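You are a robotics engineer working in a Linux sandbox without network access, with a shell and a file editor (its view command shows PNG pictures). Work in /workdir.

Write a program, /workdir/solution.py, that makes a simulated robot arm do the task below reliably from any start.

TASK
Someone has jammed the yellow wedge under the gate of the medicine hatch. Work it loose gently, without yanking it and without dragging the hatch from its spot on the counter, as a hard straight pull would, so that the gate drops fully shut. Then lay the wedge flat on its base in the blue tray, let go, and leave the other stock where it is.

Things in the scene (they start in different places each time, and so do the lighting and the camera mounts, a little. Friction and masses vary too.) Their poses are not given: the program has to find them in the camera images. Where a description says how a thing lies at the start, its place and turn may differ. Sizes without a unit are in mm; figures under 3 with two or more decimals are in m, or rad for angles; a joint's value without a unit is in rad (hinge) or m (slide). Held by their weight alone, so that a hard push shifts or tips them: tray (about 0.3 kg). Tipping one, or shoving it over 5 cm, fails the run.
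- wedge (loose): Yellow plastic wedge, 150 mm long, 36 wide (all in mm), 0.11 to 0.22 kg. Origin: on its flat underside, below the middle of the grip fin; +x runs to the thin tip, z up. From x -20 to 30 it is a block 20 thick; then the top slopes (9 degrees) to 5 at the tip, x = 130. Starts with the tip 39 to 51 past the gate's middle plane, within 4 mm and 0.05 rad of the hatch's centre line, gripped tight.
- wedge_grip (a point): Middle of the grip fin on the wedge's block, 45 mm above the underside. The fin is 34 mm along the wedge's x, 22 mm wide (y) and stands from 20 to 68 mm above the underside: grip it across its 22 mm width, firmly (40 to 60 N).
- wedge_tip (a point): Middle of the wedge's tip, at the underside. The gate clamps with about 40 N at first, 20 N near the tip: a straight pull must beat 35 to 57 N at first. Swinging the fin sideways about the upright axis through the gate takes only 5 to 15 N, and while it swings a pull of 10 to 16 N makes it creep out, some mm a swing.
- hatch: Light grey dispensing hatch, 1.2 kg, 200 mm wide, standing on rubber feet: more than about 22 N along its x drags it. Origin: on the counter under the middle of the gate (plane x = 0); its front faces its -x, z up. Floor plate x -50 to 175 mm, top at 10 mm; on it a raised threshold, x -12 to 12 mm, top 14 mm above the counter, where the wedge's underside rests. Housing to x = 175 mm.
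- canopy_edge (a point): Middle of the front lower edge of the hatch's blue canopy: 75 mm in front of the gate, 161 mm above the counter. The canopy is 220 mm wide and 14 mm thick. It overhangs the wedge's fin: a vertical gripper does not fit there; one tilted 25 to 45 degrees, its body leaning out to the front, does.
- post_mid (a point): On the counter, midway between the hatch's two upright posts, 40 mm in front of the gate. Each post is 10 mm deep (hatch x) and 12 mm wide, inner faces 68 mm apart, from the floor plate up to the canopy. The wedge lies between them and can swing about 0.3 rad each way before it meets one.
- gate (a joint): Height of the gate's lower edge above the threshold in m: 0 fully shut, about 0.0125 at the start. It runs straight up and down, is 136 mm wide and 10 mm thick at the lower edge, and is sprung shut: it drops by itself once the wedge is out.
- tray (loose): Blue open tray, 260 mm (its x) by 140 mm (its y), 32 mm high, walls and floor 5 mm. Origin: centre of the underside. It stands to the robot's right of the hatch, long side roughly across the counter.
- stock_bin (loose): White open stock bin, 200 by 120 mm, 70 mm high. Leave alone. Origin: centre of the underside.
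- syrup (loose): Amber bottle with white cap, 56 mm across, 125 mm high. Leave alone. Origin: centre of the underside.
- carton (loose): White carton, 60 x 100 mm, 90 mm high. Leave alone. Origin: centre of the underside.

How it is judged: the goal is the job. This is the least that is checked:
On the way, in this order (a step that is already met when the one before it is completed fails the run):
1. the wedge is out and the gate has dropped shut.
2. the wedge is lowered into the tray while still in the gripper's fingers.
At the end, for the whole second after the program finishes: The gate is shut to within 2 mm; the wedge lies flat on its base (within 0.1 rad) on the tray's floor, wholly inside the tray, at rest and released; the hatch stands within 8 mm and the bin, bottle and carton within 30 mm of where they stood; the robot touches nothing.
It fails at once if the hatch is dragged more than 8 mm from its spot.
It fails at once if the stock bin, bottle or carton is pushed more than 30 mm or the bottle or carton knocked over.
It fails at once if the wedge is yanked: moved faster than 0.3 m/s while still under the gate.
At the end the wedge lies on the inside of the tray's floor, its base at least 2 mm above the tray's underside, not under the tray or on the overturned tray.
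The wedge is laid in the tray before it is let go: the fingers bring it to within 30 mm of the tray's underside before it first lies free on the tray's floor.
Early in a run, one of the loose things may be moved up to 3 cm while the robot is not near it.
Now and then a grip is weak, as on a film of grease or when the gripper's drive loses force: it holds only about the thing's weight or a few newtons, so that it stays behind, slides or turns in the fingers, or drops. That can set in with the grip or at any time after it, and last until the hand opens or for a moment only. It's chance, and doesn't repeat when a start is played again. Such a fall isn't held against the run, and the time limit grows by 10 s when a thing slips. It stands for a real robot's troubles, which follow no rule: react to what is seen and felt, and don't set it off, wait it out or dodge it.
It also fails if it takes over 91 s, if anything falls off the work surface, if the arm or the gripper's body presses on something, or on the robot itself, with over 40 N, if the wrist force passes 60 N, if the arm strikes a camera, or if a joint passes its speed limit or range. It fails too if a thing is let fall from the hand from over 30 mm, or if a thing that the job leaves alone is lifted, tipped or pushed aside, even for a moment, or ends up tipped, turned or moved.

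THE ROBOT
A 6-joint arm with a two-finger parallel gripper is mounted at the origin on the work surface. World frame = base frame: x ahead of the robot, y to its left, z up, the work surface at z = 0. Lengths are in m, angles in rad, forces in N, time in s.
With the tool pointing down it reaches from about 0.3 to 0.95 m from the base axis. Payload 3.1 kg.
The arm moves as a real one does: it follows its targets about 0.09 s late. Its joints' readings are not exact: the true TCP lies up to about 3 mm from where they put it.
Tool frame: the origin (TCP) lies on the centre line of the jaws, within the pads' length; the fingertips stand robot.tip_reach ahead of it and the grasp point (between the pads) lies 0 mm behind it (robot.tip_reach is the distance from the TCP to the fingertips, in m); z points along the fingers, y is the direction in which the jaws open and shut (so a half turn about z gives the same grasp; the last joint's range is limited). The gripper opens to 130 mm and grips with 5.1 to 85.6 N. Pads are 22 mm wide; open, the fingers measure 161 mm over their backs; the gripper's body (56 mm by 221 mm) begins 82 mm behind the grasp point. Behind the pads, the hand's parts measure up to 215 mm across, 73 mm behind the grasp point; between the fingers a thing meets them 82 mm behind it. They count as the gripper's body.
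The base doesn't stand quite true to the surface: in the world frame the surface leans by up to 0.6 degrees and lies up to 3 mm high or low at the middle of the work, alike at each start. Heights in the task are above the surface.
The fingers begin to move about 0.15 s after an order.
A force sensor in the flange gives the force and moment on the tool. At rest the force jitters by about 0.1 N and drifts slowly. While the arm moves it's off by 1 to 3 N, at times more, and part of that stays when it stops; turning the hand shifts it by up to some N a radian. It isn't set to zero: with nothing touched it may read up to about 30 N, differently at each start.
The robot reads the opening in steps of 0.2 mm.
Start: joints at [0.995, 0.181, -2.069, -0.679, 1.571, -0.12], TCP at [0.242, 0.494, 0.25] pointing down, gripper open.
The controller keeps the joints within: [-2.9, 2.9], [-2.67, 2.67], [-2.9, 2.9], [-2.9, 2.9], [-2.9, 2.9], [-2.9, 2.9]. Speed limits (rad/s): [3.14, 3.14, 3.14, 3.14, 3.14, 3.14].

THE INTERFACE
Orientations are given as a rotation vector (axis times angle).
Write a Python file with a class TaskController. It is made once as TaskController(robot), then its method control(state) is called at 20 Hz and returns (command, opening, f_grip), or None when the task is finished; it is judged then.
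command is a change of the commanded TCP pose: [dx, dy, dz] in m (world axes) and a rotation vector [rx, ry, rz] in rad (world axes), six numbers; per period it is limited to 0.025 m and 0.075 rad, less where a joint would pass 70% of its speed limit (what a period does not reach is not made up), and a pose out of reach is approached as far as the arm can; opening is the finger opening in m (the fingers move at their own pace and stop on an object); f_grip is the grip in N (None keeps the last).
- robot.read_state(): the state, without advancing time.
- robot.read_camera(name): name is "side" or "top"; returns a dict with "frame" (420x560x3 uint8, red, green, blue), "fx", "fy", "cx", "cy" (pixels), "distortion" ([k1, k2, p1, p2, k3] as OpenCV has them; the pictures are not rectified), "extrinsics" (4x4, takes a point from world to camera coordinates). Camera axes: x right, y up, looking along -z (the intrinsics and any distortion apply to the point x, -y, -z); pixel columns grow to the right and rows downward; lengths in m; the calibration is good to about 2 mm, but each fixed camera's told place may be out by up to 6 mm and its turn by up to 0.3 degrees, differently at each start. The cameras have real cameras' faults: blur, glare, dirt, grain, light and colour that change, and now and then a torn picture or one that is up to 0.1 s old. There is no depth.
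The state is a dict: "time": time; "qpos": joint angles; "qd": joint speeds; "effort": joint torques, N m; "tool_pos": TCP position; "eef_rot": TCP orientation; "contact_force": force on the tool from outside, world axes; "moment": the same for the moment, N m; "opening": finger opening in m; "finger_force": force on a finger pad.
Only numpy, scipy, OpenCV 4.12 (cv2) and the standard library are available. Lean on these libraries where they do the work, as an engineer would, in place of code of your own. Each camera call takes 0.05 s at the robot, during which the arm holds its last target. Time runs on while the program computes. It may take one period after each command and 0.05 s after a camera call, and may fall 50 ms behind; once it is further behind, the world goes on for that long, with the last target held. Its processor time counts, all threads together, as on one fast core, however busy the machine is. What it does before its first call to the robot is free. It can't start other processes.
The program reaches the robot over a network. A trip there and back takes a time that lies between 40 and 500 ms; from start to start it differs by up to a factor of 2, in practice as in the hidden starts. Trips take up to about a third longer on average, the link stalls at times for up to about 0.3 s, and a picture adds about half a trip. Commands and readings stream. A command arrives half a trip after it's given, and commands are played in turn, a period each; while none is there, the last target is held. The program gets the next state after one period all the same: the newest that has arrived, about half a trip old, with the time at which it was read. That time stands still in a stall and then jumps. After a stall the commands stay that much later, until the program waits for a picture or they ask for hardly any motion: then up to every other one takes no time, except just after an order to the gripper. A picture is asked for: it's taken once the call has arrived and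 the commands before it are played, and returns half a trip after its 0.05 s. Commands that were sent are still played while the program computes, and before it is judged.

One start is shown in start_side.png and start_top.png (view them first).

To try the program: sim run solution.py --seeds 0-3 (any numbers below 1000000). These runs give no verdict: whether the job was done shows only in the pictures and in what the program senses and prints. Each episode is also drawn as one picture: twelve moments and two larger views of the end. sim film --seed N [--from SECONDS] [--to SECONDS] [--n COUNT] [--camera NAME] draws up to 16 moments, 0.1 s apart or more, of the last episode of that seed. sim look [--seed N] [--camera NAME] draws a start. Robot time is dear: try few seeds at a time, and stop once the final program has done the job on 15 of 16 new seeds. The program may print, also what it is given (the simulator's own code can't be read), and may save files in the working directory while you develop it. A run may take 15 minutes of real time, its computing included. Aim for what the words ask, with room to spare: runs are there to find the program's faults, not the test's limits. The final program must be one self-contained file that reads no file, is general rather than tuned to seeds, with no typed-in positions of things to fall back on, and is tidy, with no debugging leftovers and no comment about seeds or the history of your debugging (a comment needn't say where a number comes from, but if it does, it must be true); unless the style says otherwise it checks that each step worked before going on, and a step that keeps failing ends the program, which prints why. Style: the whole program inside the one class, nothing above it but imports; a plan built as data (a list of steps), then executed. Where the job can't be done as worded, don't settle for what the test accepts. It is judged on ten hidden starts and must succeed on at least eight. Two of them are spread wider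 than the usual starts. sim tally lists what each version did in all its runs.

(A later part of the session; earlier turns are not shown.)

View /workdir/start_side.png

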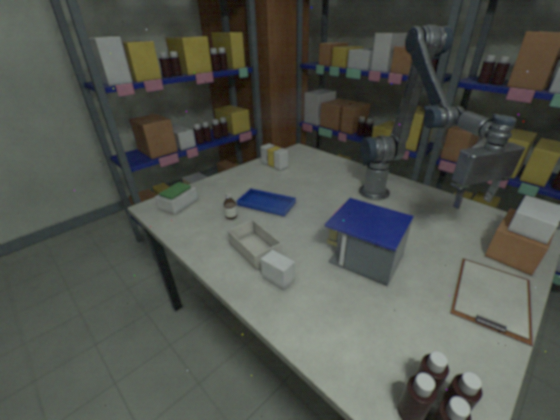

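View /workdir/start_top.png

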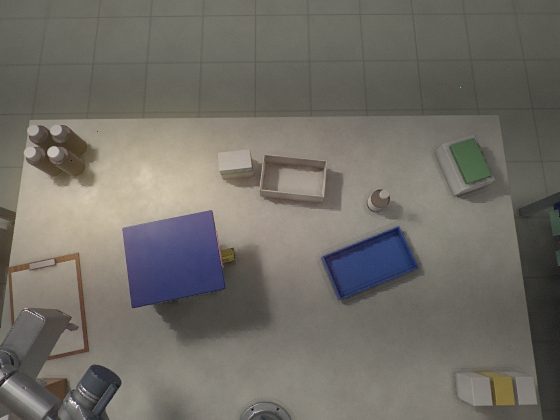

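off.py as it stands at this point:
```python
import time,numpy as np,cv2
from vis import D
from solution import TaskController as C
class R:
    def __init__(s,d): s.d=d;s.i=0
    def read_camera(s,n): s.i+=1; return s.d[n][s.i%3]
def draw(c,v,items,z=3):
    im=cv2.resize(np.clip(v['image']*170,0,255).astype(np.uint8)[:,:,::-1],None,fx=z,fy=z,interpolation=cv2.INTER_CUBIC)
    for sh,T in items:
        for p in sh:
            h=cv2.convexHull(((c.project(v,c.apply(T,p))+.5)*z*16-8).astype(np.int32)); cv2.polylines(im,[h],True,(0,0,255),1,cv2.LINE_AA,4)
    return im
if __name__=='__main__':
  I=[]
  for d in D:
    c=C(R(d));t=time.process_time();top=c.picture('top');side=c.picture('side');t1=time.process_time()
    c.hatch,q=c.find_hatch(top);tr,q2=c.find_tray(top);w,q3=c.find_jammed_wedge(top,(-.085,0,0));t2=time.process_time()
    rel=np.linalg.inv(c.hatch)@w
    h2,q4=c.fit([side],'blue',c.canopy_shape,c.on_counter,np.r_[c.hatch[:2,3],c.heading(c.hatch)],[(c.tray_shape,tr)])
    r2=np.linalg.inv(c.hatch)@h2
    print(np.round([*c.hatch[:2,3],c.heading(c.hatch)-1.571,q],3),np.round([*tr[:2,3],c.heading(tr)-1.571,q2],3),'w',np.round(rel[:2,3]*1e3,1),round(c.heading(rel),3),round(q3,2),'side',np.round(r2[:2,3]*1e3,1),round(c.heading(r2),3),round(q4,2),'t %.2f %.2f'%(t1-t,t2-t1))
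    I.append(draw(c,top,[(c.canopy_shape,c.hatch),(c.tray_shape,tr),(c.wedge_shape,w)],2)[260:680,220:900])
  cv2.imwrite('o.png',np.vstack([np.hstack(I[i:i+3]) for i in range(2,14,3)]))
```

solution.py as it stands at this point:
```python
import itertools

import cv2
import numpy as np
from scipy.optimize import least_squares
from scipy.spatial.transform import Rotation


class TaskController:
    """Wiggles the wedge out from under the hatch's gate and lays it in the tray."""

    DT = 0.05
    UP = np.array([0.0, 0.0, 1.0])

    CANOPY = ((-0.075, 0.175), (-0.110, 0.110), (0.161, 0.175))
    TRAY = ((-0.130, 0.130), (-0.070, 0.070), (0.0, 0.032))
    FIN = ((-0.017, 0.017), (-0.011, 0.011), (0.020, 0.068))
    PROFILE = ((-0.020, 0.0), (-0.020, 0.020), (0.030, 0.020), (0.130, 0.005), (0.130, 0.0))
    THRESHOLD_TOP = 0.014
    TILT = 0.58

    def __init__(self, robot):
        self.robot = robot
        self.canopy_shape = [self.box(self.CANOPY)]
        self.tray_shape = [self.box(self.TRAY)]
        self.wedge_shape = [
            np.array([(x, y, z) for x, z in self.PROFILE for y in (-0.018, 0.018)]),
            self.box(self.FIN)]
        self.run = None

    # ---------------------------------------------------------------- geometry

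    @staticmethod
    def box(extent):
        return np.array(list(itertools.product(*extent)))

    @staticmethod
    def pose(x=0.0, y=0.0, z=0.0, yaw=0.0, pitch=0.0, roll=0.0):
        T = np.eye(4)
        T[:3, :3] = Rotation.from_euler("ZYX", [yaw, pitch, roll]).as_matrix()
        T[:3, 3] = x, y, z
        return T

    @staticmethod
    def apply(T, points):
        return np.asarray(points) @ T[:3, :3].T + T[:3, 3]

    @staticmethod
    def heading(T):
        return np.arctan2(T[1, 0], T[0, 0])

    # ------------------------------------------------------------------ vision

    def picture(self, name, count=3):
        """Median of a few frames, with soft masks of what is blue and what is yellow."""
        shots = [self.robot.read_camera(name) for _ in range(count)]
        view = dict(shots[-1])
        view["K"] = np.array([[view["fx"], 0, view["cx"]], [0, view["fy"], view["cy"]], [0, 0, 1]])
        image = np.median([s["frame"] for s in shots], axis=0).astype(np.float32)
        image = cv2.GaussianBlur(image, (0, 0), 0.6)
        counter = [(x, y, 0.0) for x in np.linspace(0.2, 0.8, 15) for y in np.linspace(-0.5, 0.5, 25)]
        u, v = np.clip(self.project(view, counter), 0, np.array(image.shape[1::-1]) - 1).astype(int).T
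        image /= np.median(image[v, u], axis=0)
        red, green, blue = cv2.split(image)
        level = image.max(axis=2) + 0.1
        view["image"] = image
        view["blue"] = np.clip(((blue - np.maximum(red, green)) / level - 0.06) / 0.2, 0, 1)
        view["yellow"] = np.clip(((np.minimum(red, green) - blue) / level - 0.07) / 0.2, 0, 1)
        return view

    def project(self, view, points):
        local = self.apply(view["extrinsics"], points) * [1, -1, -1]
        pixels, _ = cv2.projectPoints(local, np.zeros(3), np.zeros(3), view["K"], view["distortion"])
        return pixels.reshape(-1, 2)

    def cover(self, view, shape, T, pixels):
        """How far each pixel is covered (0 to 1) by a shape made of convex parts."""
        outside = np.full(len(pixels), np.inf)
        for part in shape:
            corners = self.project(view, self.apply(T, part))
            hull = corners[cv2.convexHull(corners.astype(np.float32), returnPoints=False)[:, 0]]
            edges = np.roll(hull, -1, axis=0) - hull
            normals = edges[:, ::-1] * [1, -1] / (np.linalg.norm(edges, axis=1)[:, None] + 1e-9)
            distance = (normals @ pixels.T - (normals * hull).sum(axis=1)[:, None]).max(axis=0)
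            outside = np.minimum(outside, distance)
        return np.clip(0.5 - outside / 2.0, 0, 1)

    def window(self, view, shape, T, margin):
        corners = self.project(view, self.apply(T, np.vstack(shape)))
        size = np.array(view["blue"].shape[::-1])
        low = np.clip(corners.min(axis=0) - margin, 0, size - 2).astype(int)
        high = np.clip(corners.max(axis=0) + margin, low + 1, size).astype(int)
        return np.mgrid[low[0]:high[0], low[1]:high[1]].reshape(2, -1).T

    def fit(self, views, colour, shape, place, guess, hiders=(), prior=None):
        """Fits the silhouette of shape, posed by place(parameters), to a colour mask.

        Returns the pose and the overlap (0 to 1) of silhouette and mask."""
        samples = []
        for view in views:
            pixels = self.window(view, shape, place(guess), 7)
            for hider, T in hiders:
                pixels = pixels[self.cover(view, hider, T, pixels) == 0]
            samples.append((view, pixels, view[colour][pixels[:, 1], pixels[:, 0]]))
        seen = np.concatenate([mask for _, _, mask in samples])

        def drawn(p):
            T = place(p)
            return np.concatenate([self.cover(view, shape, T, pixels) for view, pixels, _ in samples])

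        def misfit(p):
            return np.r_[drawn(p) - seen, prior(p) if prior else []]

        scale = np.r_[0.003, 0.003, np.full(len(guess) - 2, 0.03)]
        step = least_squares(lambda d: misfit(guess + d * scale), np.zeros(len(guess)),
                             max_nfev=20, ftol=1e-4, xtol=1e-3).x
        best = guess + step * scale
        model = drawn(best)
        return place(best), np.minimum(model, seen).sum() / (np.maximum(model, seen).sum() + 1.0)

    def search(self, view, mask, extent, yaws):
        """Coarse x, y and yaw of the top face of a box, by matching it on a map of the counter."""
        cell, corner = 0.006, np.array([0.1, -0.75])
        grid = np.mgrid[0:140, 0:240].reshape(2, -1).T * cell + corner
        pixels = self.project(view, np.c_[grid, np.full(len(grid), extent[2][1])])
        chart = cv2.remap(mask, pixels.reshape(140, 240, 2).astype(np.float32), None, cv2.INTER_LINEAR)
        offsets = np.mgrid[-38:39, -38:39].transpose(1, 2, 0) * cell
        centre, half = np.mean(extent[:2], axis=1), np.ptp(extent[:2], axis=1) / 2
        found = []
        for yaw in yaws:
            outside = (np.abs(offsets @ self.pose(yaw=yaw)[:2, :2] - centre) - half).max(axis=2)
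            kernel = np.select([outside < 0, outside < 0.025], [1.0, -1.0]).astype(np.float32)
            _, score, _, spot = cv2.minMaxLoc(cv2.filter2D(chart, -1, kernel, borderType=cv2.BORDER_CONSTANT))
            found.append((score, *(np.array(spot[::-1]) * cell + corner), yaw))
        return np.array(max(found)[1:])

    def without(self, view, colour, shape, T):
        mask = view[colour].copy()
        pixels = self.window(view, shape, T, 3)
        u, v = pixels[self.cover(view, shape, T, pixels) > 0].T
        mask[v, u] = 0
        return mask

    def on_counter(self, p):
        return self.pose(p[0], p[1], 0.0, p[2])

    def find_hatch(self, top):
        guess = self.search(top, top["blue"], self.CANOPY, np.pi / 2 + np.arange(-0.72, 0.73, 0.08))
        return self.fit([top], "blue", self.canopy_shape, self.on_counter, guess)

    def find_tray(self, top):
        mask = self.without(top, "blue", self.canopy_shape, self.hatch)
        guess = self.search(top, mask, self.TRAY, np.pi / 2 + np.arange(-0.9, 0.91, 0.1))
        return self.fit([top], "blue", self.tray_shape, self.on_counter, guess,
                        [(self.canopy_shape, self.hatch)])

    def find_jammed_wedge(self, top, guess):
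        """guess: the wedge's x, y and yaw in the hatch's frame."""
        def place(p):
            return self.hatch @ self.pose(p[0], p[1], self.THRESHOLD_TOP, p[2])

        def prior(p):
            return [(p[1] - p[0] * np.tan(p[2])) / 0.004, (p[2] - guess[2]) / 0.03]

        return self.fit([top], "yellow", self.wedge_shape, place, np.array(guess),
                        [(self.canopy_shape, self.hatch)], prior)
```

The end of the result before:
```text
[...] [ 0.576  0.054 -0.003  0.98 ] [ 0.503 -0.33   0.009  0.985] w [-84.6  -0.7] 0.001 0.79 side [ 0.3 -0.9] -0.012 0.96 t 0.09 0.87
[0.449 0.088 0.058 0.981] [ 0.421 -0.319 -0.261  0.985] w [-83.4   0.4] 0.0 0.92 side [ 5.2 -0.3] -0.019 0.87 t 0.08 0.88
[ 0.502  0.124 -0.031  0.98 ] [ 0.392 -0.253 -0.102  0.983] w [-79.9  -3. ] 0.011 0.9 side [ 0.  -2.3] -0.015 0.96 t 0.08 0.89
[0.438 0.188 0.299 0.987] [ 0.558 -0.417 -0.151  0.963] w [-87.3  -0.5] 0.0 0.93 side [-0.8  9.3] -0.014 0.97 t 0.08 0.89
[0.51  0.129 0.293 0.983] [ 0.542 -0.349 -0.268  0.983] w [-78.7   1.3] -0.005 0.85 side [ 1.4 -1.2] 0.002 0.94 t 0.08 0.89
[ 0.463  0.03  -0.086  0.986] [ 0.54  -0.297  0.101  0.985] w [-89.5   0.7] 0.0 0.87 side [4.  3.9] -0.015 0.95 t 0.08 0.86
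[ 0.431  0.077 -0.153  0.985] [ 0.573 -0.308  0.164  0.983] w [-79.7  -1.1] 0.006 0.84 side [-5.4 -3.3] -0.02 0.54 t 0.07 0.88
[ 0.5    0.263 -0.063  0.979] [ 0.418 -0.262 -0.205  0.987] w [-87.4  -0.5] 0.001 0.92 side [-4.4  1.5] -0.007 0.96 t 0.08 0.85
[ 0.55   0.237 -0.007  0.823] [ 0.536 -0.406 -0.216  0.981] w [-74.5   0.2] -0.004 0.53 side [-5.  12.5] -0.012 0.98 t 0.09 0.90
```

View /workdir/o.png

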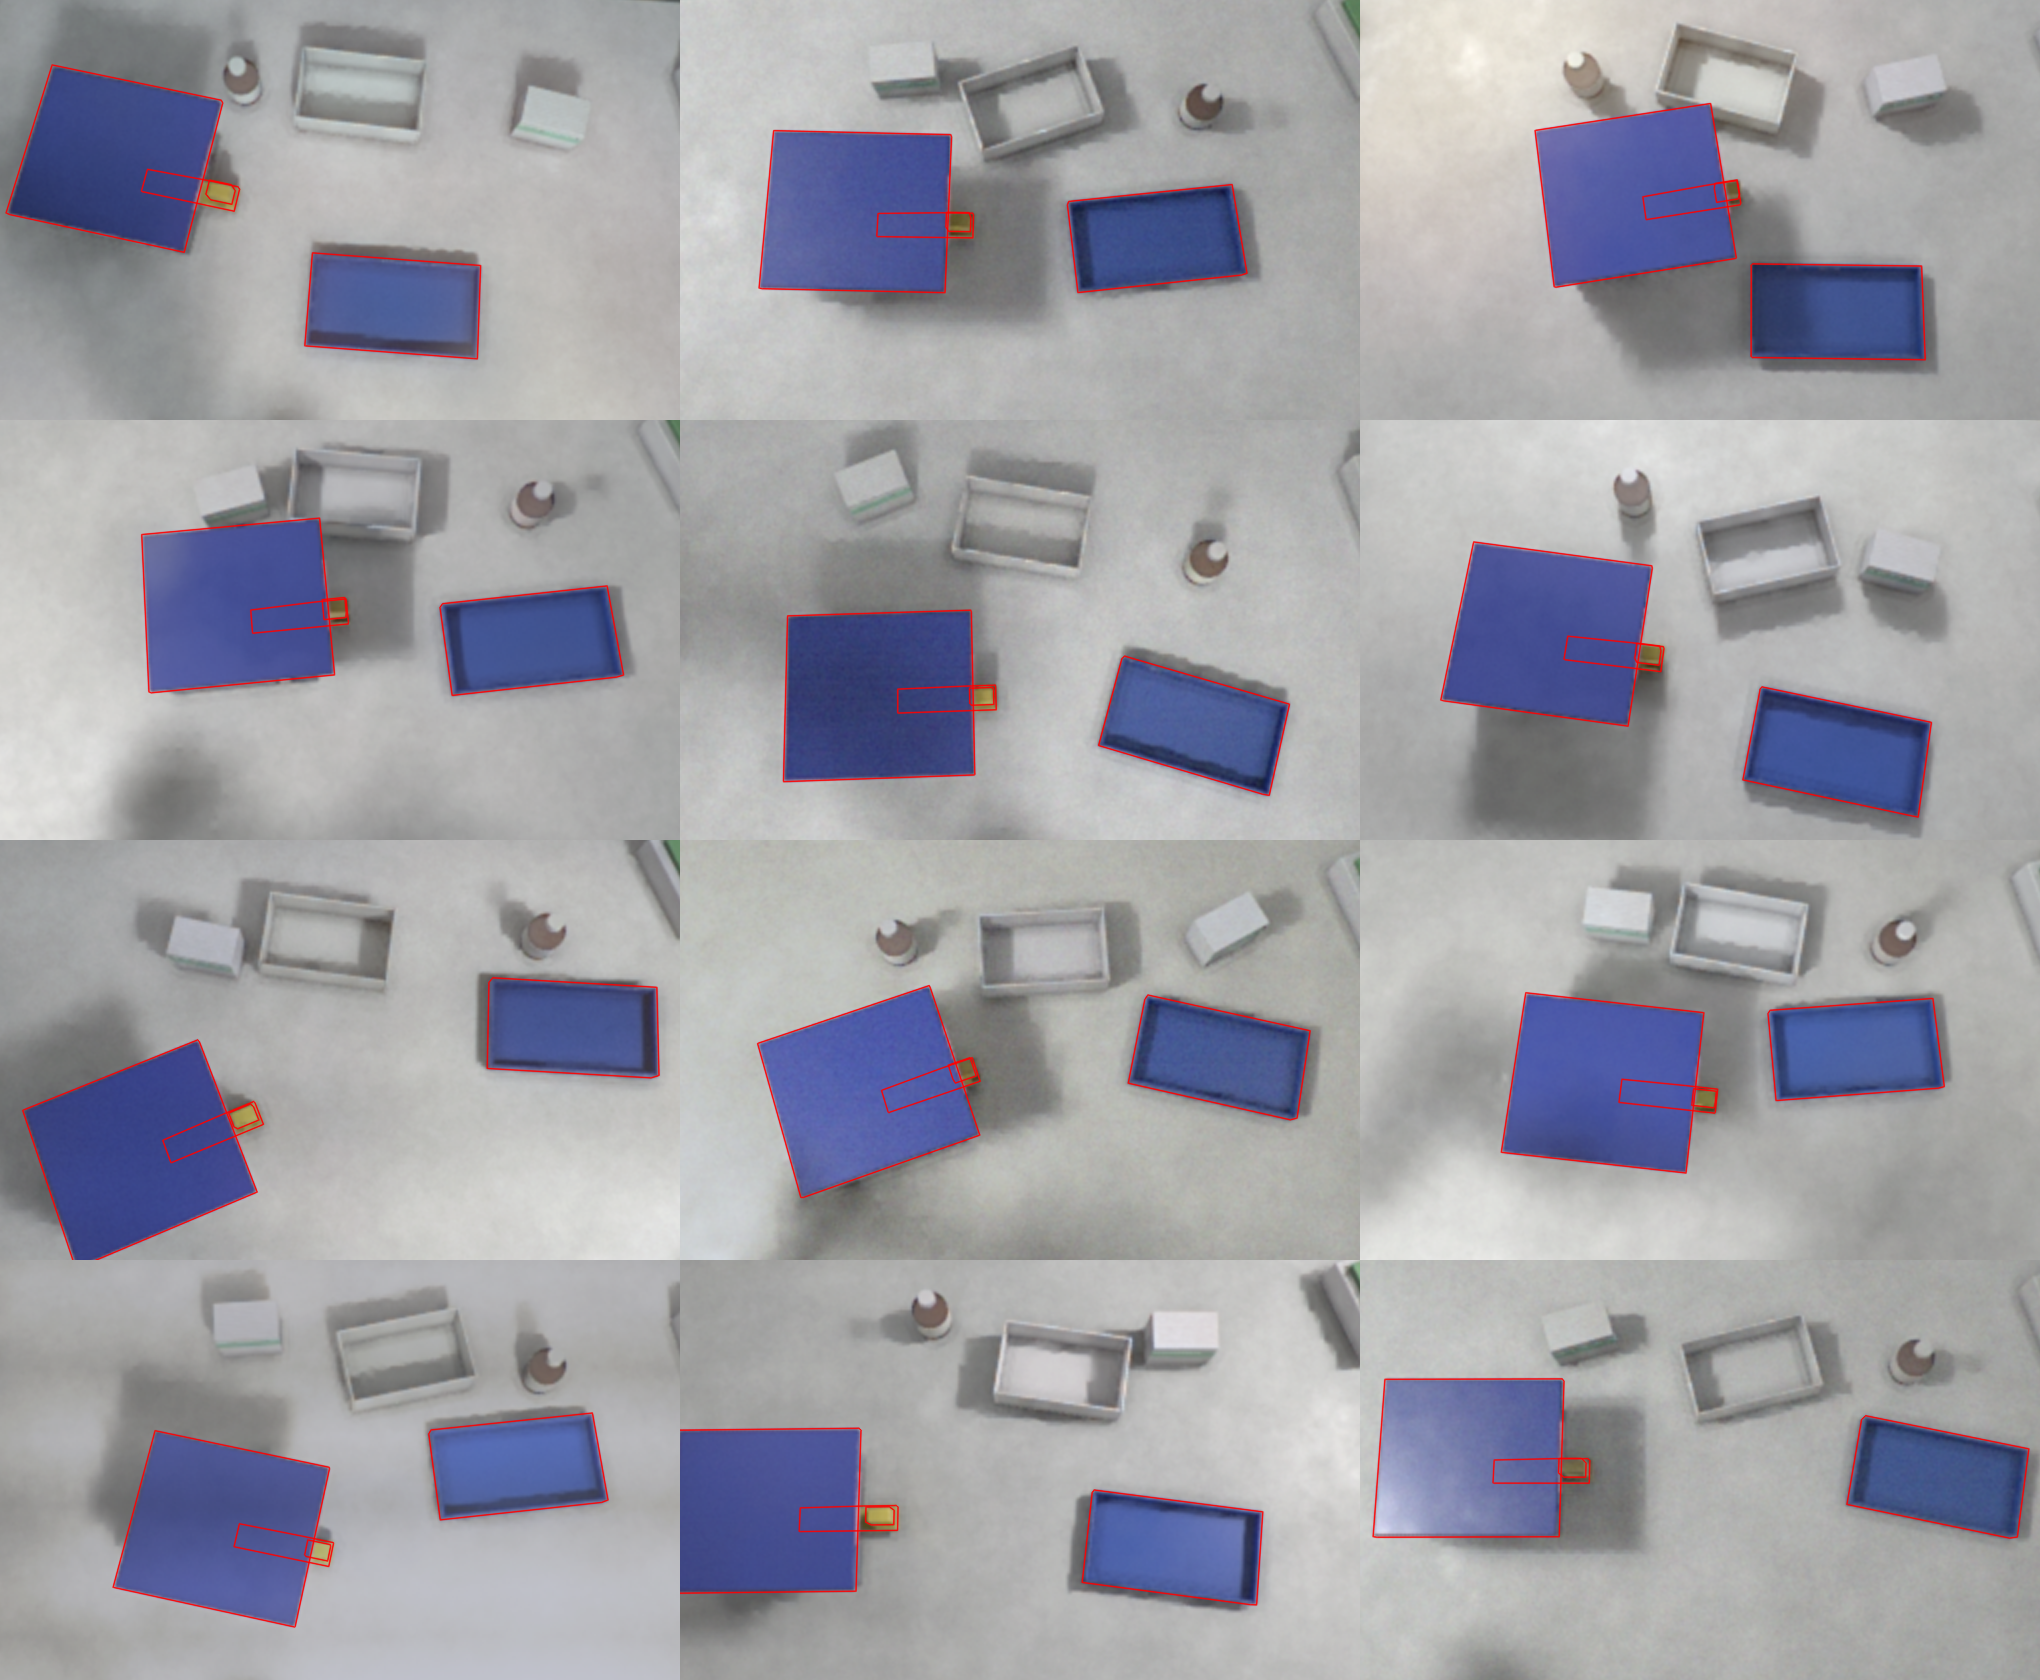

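```bash
cd /workdir; python3 - <<'E'
s=open('solution.py').read()
old=s[s.index('        view["blue"] ='):s.index('        return view')]
s=s.replace(old,'''        for colour, excess in (("blue", blue - np.maximum(red, green)), ("yellow", np.minimum(red, green) - blue)):
            chroma = excess / level
            nearby = np.clip(cv2.dilate(chroma, np.ones((5, 5))), 0.12, 0.4)
            view[colour] = np.clip((chroma / nearby - 0.2) / 0.5, 0, 1)
''')
open('solution.py','w').write(s)
E
python3 off.py
cat > exp_tail.py <<'E'

    def control(self, st):
        self.state = st
        if self.run is None:
            self.tool = self.measured(); self.opening = 0.13; self.grip = 50.; self.zero = st['contact_force'].copy(); self.log=[]; self.tag=0
            self.run = self.main()
        before = self.tool.copy()
        try: next(self.run)
        except StopIteration:
            import pickle,os
            pickle.dump(dict(log=self.log,hatch=self.hatch),open('data/e_%.3f.pkl'%self.hatch[0,3],'wb')); return None
        self.log.append(dict(st,cmd=self.tool.copy(),tag=self.tag,zero=self.zero))
        return np.r_[self.tool[:3,3]-before[:3,3], Rotation.from_matrix(self.tool[:3,:3]@before[:3,:3].T).as_rotvec()], self.opening, self.grip
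    def measured(self):
        T=np.eye(4); T[:3,:3]=Rotation.from_rotvec(self.state['eef_rot']).as_matrix(); T[:3,3]=self.state['tool_pos']; return T
    def wait(self,t):
        for _ in range(round(t/self.DT)): yield
    def move(self,T,v=.25,w=1.0,turn=None):
        S=self.tool.copy(); rv=Rotation.from_matrix(T[:3,:3]@S[:3,:3].T).as_rotvec(); d=T[:3,3]-S[:3,3]
        n=int(max(np.linalg.norm(d)/v,np.linalg.norm(rv)/w,.2)*1.5/self.DT)+1
        for i in range(1,n+1):
            u=i/n;u=u*u*(3-2*u); X=np.eye(4); X[:3,3]=S[:3,3]+u*d; X[:3,:3]=Rotation.from_rotvec(rv*u).as_matrix()@S[:3,:3]; self.tool=X; yield
    def force(self): return self.state['contact_force']-self.zero
    def main(self):
        top=self.picture('top'); self.hatch,_=self.find_hatch(top); w,q=self.find_jammed_wedge(top,(-.085,0,0))
        print(self.hatch[:2,3],self.heading(self.hatch),(np.linalg.inv(self.hatch)@w)[:2,3])
        G=self.pose(z=.047,pitch=np.pi-self.TILT)
        pre=w@self.pose(x=-.05,z=.04)@G
        hi=pre.copy(); hi[2,3]=.26
        yield from self.move(hi,.35,1.3); yield from self.wait(.4)
        print('lag',self.measured()[:3,3]-self.tool[:3,3],Rotation.from_matrix(self.measured()[:3,:3]@self.tool[:3,:3].T).as_rotvec(),self.state['qpos'],self.state['time'])
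        self.opening=.06
        yield from self.move(pre); yield from self.wait(.3); self.zero=self.state['contact_force'].copy(); self.tag=1
        yield from self.move(w@G,.08); yield from self.wait(.5)
        print('lag',self.measured()[:3,3]-self.tool[:3,3],self.force(),self.state['qpos'])
        self.zero=self.state['contact_force'].copy(); self.tag=2
        for i in range(40):
            self.opening=max(0,self.opening-.0015)
            f=self.force()@w[:3,1]; self.tool=self.tool.copy(); self.tool[:3,3]+=w[:3,1]*np.clip(f*.0001,-.001,.001)
            yield
        W=self.tool@np.linalg.inv(G); rel=np.linalg.inv(self.hatch)@W; print(rel[:3,3],self.force(),self.state['opening'])
        L=-rel[0,3]; piv=W@self.pose(x=L); self.tag=3
        s=y=z=0
        for i in range(600):
            t=i*self.DT
            a=0 if t<2 else .2*np.sin(2*np.pi*(t-2)/2.0)
            F=self.force()@(piv@self.pose(yaw=a))[:3,:3]
            s+=np.clip((12-F[0])*.00004,-.001,.0006); y+=F[1]*.000005; z+=F[2]*.00002
            self.tool=piv@self.pose(y=y,z=z,yaw=a)@self.pose(x=-L-s)@G
            yield
            if L+s>.15: break
        yield from self.wait(.5)
E
cat solution.py exp_tail.py > exp.py; sim run exp.py --seeds 0-1
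cat > plot.py <<'E'
import cv2,numpy as np
def plot(t,series,fn,W=1500,H=170):
    out=[]
    for name,Y in series:
        Y=np.asarray(Y,float).reshape(len(t),-1); im=np.full((H,W,3),255,np.uint8); lo,hi=Y.min(),Y.max()+1e-9
        X=lambda x:60+(x-t[0])/(t[-1]-t[0])*(W-70); V=lambda y:H-12-(y-lo)/(hi-lo)*(H-24)
        for s in range(int(t[0])+1,int(t[-1])+1):
            cv2.line(im,(int(X(s)),0),(int(X(s)),H),(230,)*3); 
            if s%2==0: cv2.putText(im,str(s),(int(X(s)),H-1),0,.35,(0,0,0))
        for y in list(np.linspace(lo,hi,5)):
            cv2.line(im,(60,int(V(y))),(W,int(V(y))),(230,)*3); cv2.putText(im,'%.3g'%y,(0,int(V(y))+4),0,.4,(0,0,0))
        cv2.line(im,(60,int(V(0))),(W,int(V(0))),(150,)*3)
        for y,c in zip(Y.T,[(0,0,220),(0,150,0),(220,0,0),(0,0,0)]): cv2.polylines(im,[np.c_[X(t),V(y)].astype(np.int32)],False,c,1,cv2.LINE_AA)
        cv2.putText(im,name,(70,14),0,.5,(0,0,0)); out.append(im)
    cv2.imwrite(fn,np.vstack(out))
if __name__=='__main__':
  import sys,pickle
  from scipy.spatial.transform import Rotation as R
  for k,f in enumerate(sys.argv[1:]):
    d=pickle.load(open(f,'rb')); L=[l for l in d['log'] if l['tag']>=1]; H=d['hatch']; A=lambda k:np.array([l[k] for l in L]); Rh=H[:3,:3]
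    P=(A('tool_pos')-H[:3,3])@Rh*1e3; C=(A('cmd')[:,:3,3]-H[:3,3])@Rh*1e3; J=R.from_rotvec(A('eef_rot')).as_matrix()[:,:,1]@Rh; Jc=A('cmd')[:,:3,1]@Rh
    plot(A('time'),[('F hatch',(A('contact_force')-A('zero'))@Rh),('M',(A('moment')-A('moment')[20])@Rh),('x',np.c_[P[:,0],C[:,0]]),('y',np.c_[P[:,1],C[:,1]]),('z',np.c_[P[:,2],C[:,2]]),('yaw',np.c_[np.arctan(-J[:,0]/J[:,1]),np.arctan(-Jc[:,0]/Jc[:,1])]),('open',np.clip(A('opening')*1e3,0,28)),('ff',A('finger_force'))],'p%d.png'%k)
E
python3 plot.py data/e_*; ls pics data
```

```text
[0.491 0.11  0.4   0.98 ] [ 0.486 -0.21  -0.056  0.985] w [-85.7   2.5] -0.008 0.91 side [-9.9 -0.7] -0.023 0.95 t 0.13 0.98
[ 0.558  0.073 -0.159  0.925] [ 0.572 -0.234  0.282  0.981] w [-80.8   3.5] -0.013 0.61 side [-2.4  5.8] 0.003 0.96 t 0.09 0.94
[ 0.574  0.236 -0.128  0.968] [ 0.414 -0.127  0.004  0.957] w [-86.3   1.3] 0.001 0.96 side [-0.6 -4.5] 0.004 0.75 t 0.09 0.99
[ 0.552  0.139 -0.117  0.981] [ 0.497 -0.246  0.01   0.979] w [-83.2  -3.1] 0.008 0.88 side [ 6.2 -6.7] -0.008 0.93 t 0.09 0.87
[0.545 0.021 0.18  0.983] [ 0.383 -0.234  0.009  0.982] w [-85.5   0.5] -0.001 0.83 side [5.8 2. ] -0.018 0.93 t 0.09 0.90
[ 0.576  0.054 -0.003  0.979] [ 0.503 -0.33   0.009  0.982] w [-86.4   0.3] -0.002 0.91 side [-0.3 -0.7] -0.012 0.95 t 0.09 0.95
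[0.449 0.088 0.058 0.978] [ 0.421 -0.319 -0.261  0.985] w [-83.7   0.3] 0.0 0.92 side [ 6.9 -0.5] -0.021 0.9 t 0.13 1.01
[ 0.502  0.124 -0.031  0.976] [ 0.392 -0.253 -0.102  0.985] w [-80.5  -2.7] 0.01 0.81 side [-0.2 -2.1] -0.015 0.95 t 0.08 0.89
[0.438 0.188 0.299 0.985] [ 0.557 -0.417 -0.15   0.974] w [-87.6  -0.5] 0.002 0.92 side [-1.1  9.5] -0.015 0.94 t 0.08 0.91
[0.51  0.129 0.294 0.981] [ 0.542 -0.349 -0.27   0.981] w [-80.8   1.1] -0.003 0.47 side [ 1.1 -0.9] 0.003 0.93 t 0.09 1.15
[ 0.463  0.03  -0.086  0.984] [ 0.54  -0.297  0.1    0.985] w [-89.4   0.6] 0.0 0.87 side [4. 4.] -0.014 0.87 t 0.15 0.87
[ 0.431  0.077 -0.153  0.981] [ 0.572 -0.308  0.163  0.98 ] w [-80.6  -1.3] 0.007 0.88 side [-4.5 -5.8] -0.013 0.95 t 0.13 0.88
[ 0.5    0.263 -0.063  0.975] [ 0.418 -0.262 -0.205  0.981] w [-87.9  -0.5] -0.0 0.91 side [-4.5  1.7] -0.007 0.96 t 0.08 0.94
[ 0.55   0.238 -0.016  0.976] [ 0.536 -0.406 -0.216  0.982] w [-80.9  -0.1] 0.009 0.81 side [-6.5 12.2] -0.002 0.97 t 0.09 0.91
seed 0: ran (21.87 s, 0.32 s of it while the program computed)
  peaks (forces smoothed over 0.04 s; joint_speed as a share of its limit): {'wrist_N': 10.32, 'joint_speed': 0.29}
  printed:
    [0.55785363 0.07344631] 1.4115983443880877 [-0.0809889   0.00357533]
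    lag [0.00040185 0.00165867 0.00222624] [-0.00641655  0.00294832  0.00034773] [-0.45734866  0.15707589 -2.06505446 -0.47049044  2.11775061  1.23605176] 4.5
    lag [0.0008575  0.00224605 0.00241799] [ 0.13370412 -0.27600798  0.05289953] [-0.36529372  0.61348277 -2.31547228 -1.23368102  2.13205956  1.34087115]
    [-0.08095172  0.00621697  0.014     ] [ 3.37185234 -2.5640744   0.57227935] 0.021728
seed 1: ran (19.64 s, 0.16 s of it while the program computed)
  peaks (forces smoothed over 0.04 s; joint_speed as a share of its limit): {'wrist_N': 11.74, 'joint_speed': 0.27}
  printed:
    [0.49147123 0.11049273] 1.9705971538233773 [-0.08582141  0.00263886]
    lag [0.00051849 0.00188641 0.00233872] [-0.00674535 -0.00114053  0.00108515] [-0.32724879  0.25291883 -1.8004826  -0.07933233  1.99011353  0.76479623] 3.6667
    lag [0.00091656 0.00228309 0.00246026] [-0.10037419  0.03932453 -0.32531039] [-0.26061359  0.54426409 -2.13866059 -0.73748631  2.01558518  0.83124496]
    [-0.08582863  0.00180138  0.014     ] [-1.91870913 -3.87313302  3.68677042] 0.021728
seed 0 drawn, picture: /workdir/pics/film_16_0.png
seed 1 drawn, picture: /workdir/pics/film_16_1.png
2 run
data:
e_0.491.pkl
e_0.558.pkl
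g00_869.pkl
g01_870.pkl
g02_1439.pkl
g03_1437.pkl
g04_1436.pkl
g05_1441.pkl
g06_2716.pkl
g07_2719.pkl
g08_2722.pkl
g09_2725.pkl
g10_3702.pkl
g11_3741.pkl
g12_3904.pkl
g13_3922.pkl

pics:
film_16_0.png
film_16_1.png
```

View /workdir/p0.png

View /workdir/p1.png

View /workdir/pics/film_16_0.png

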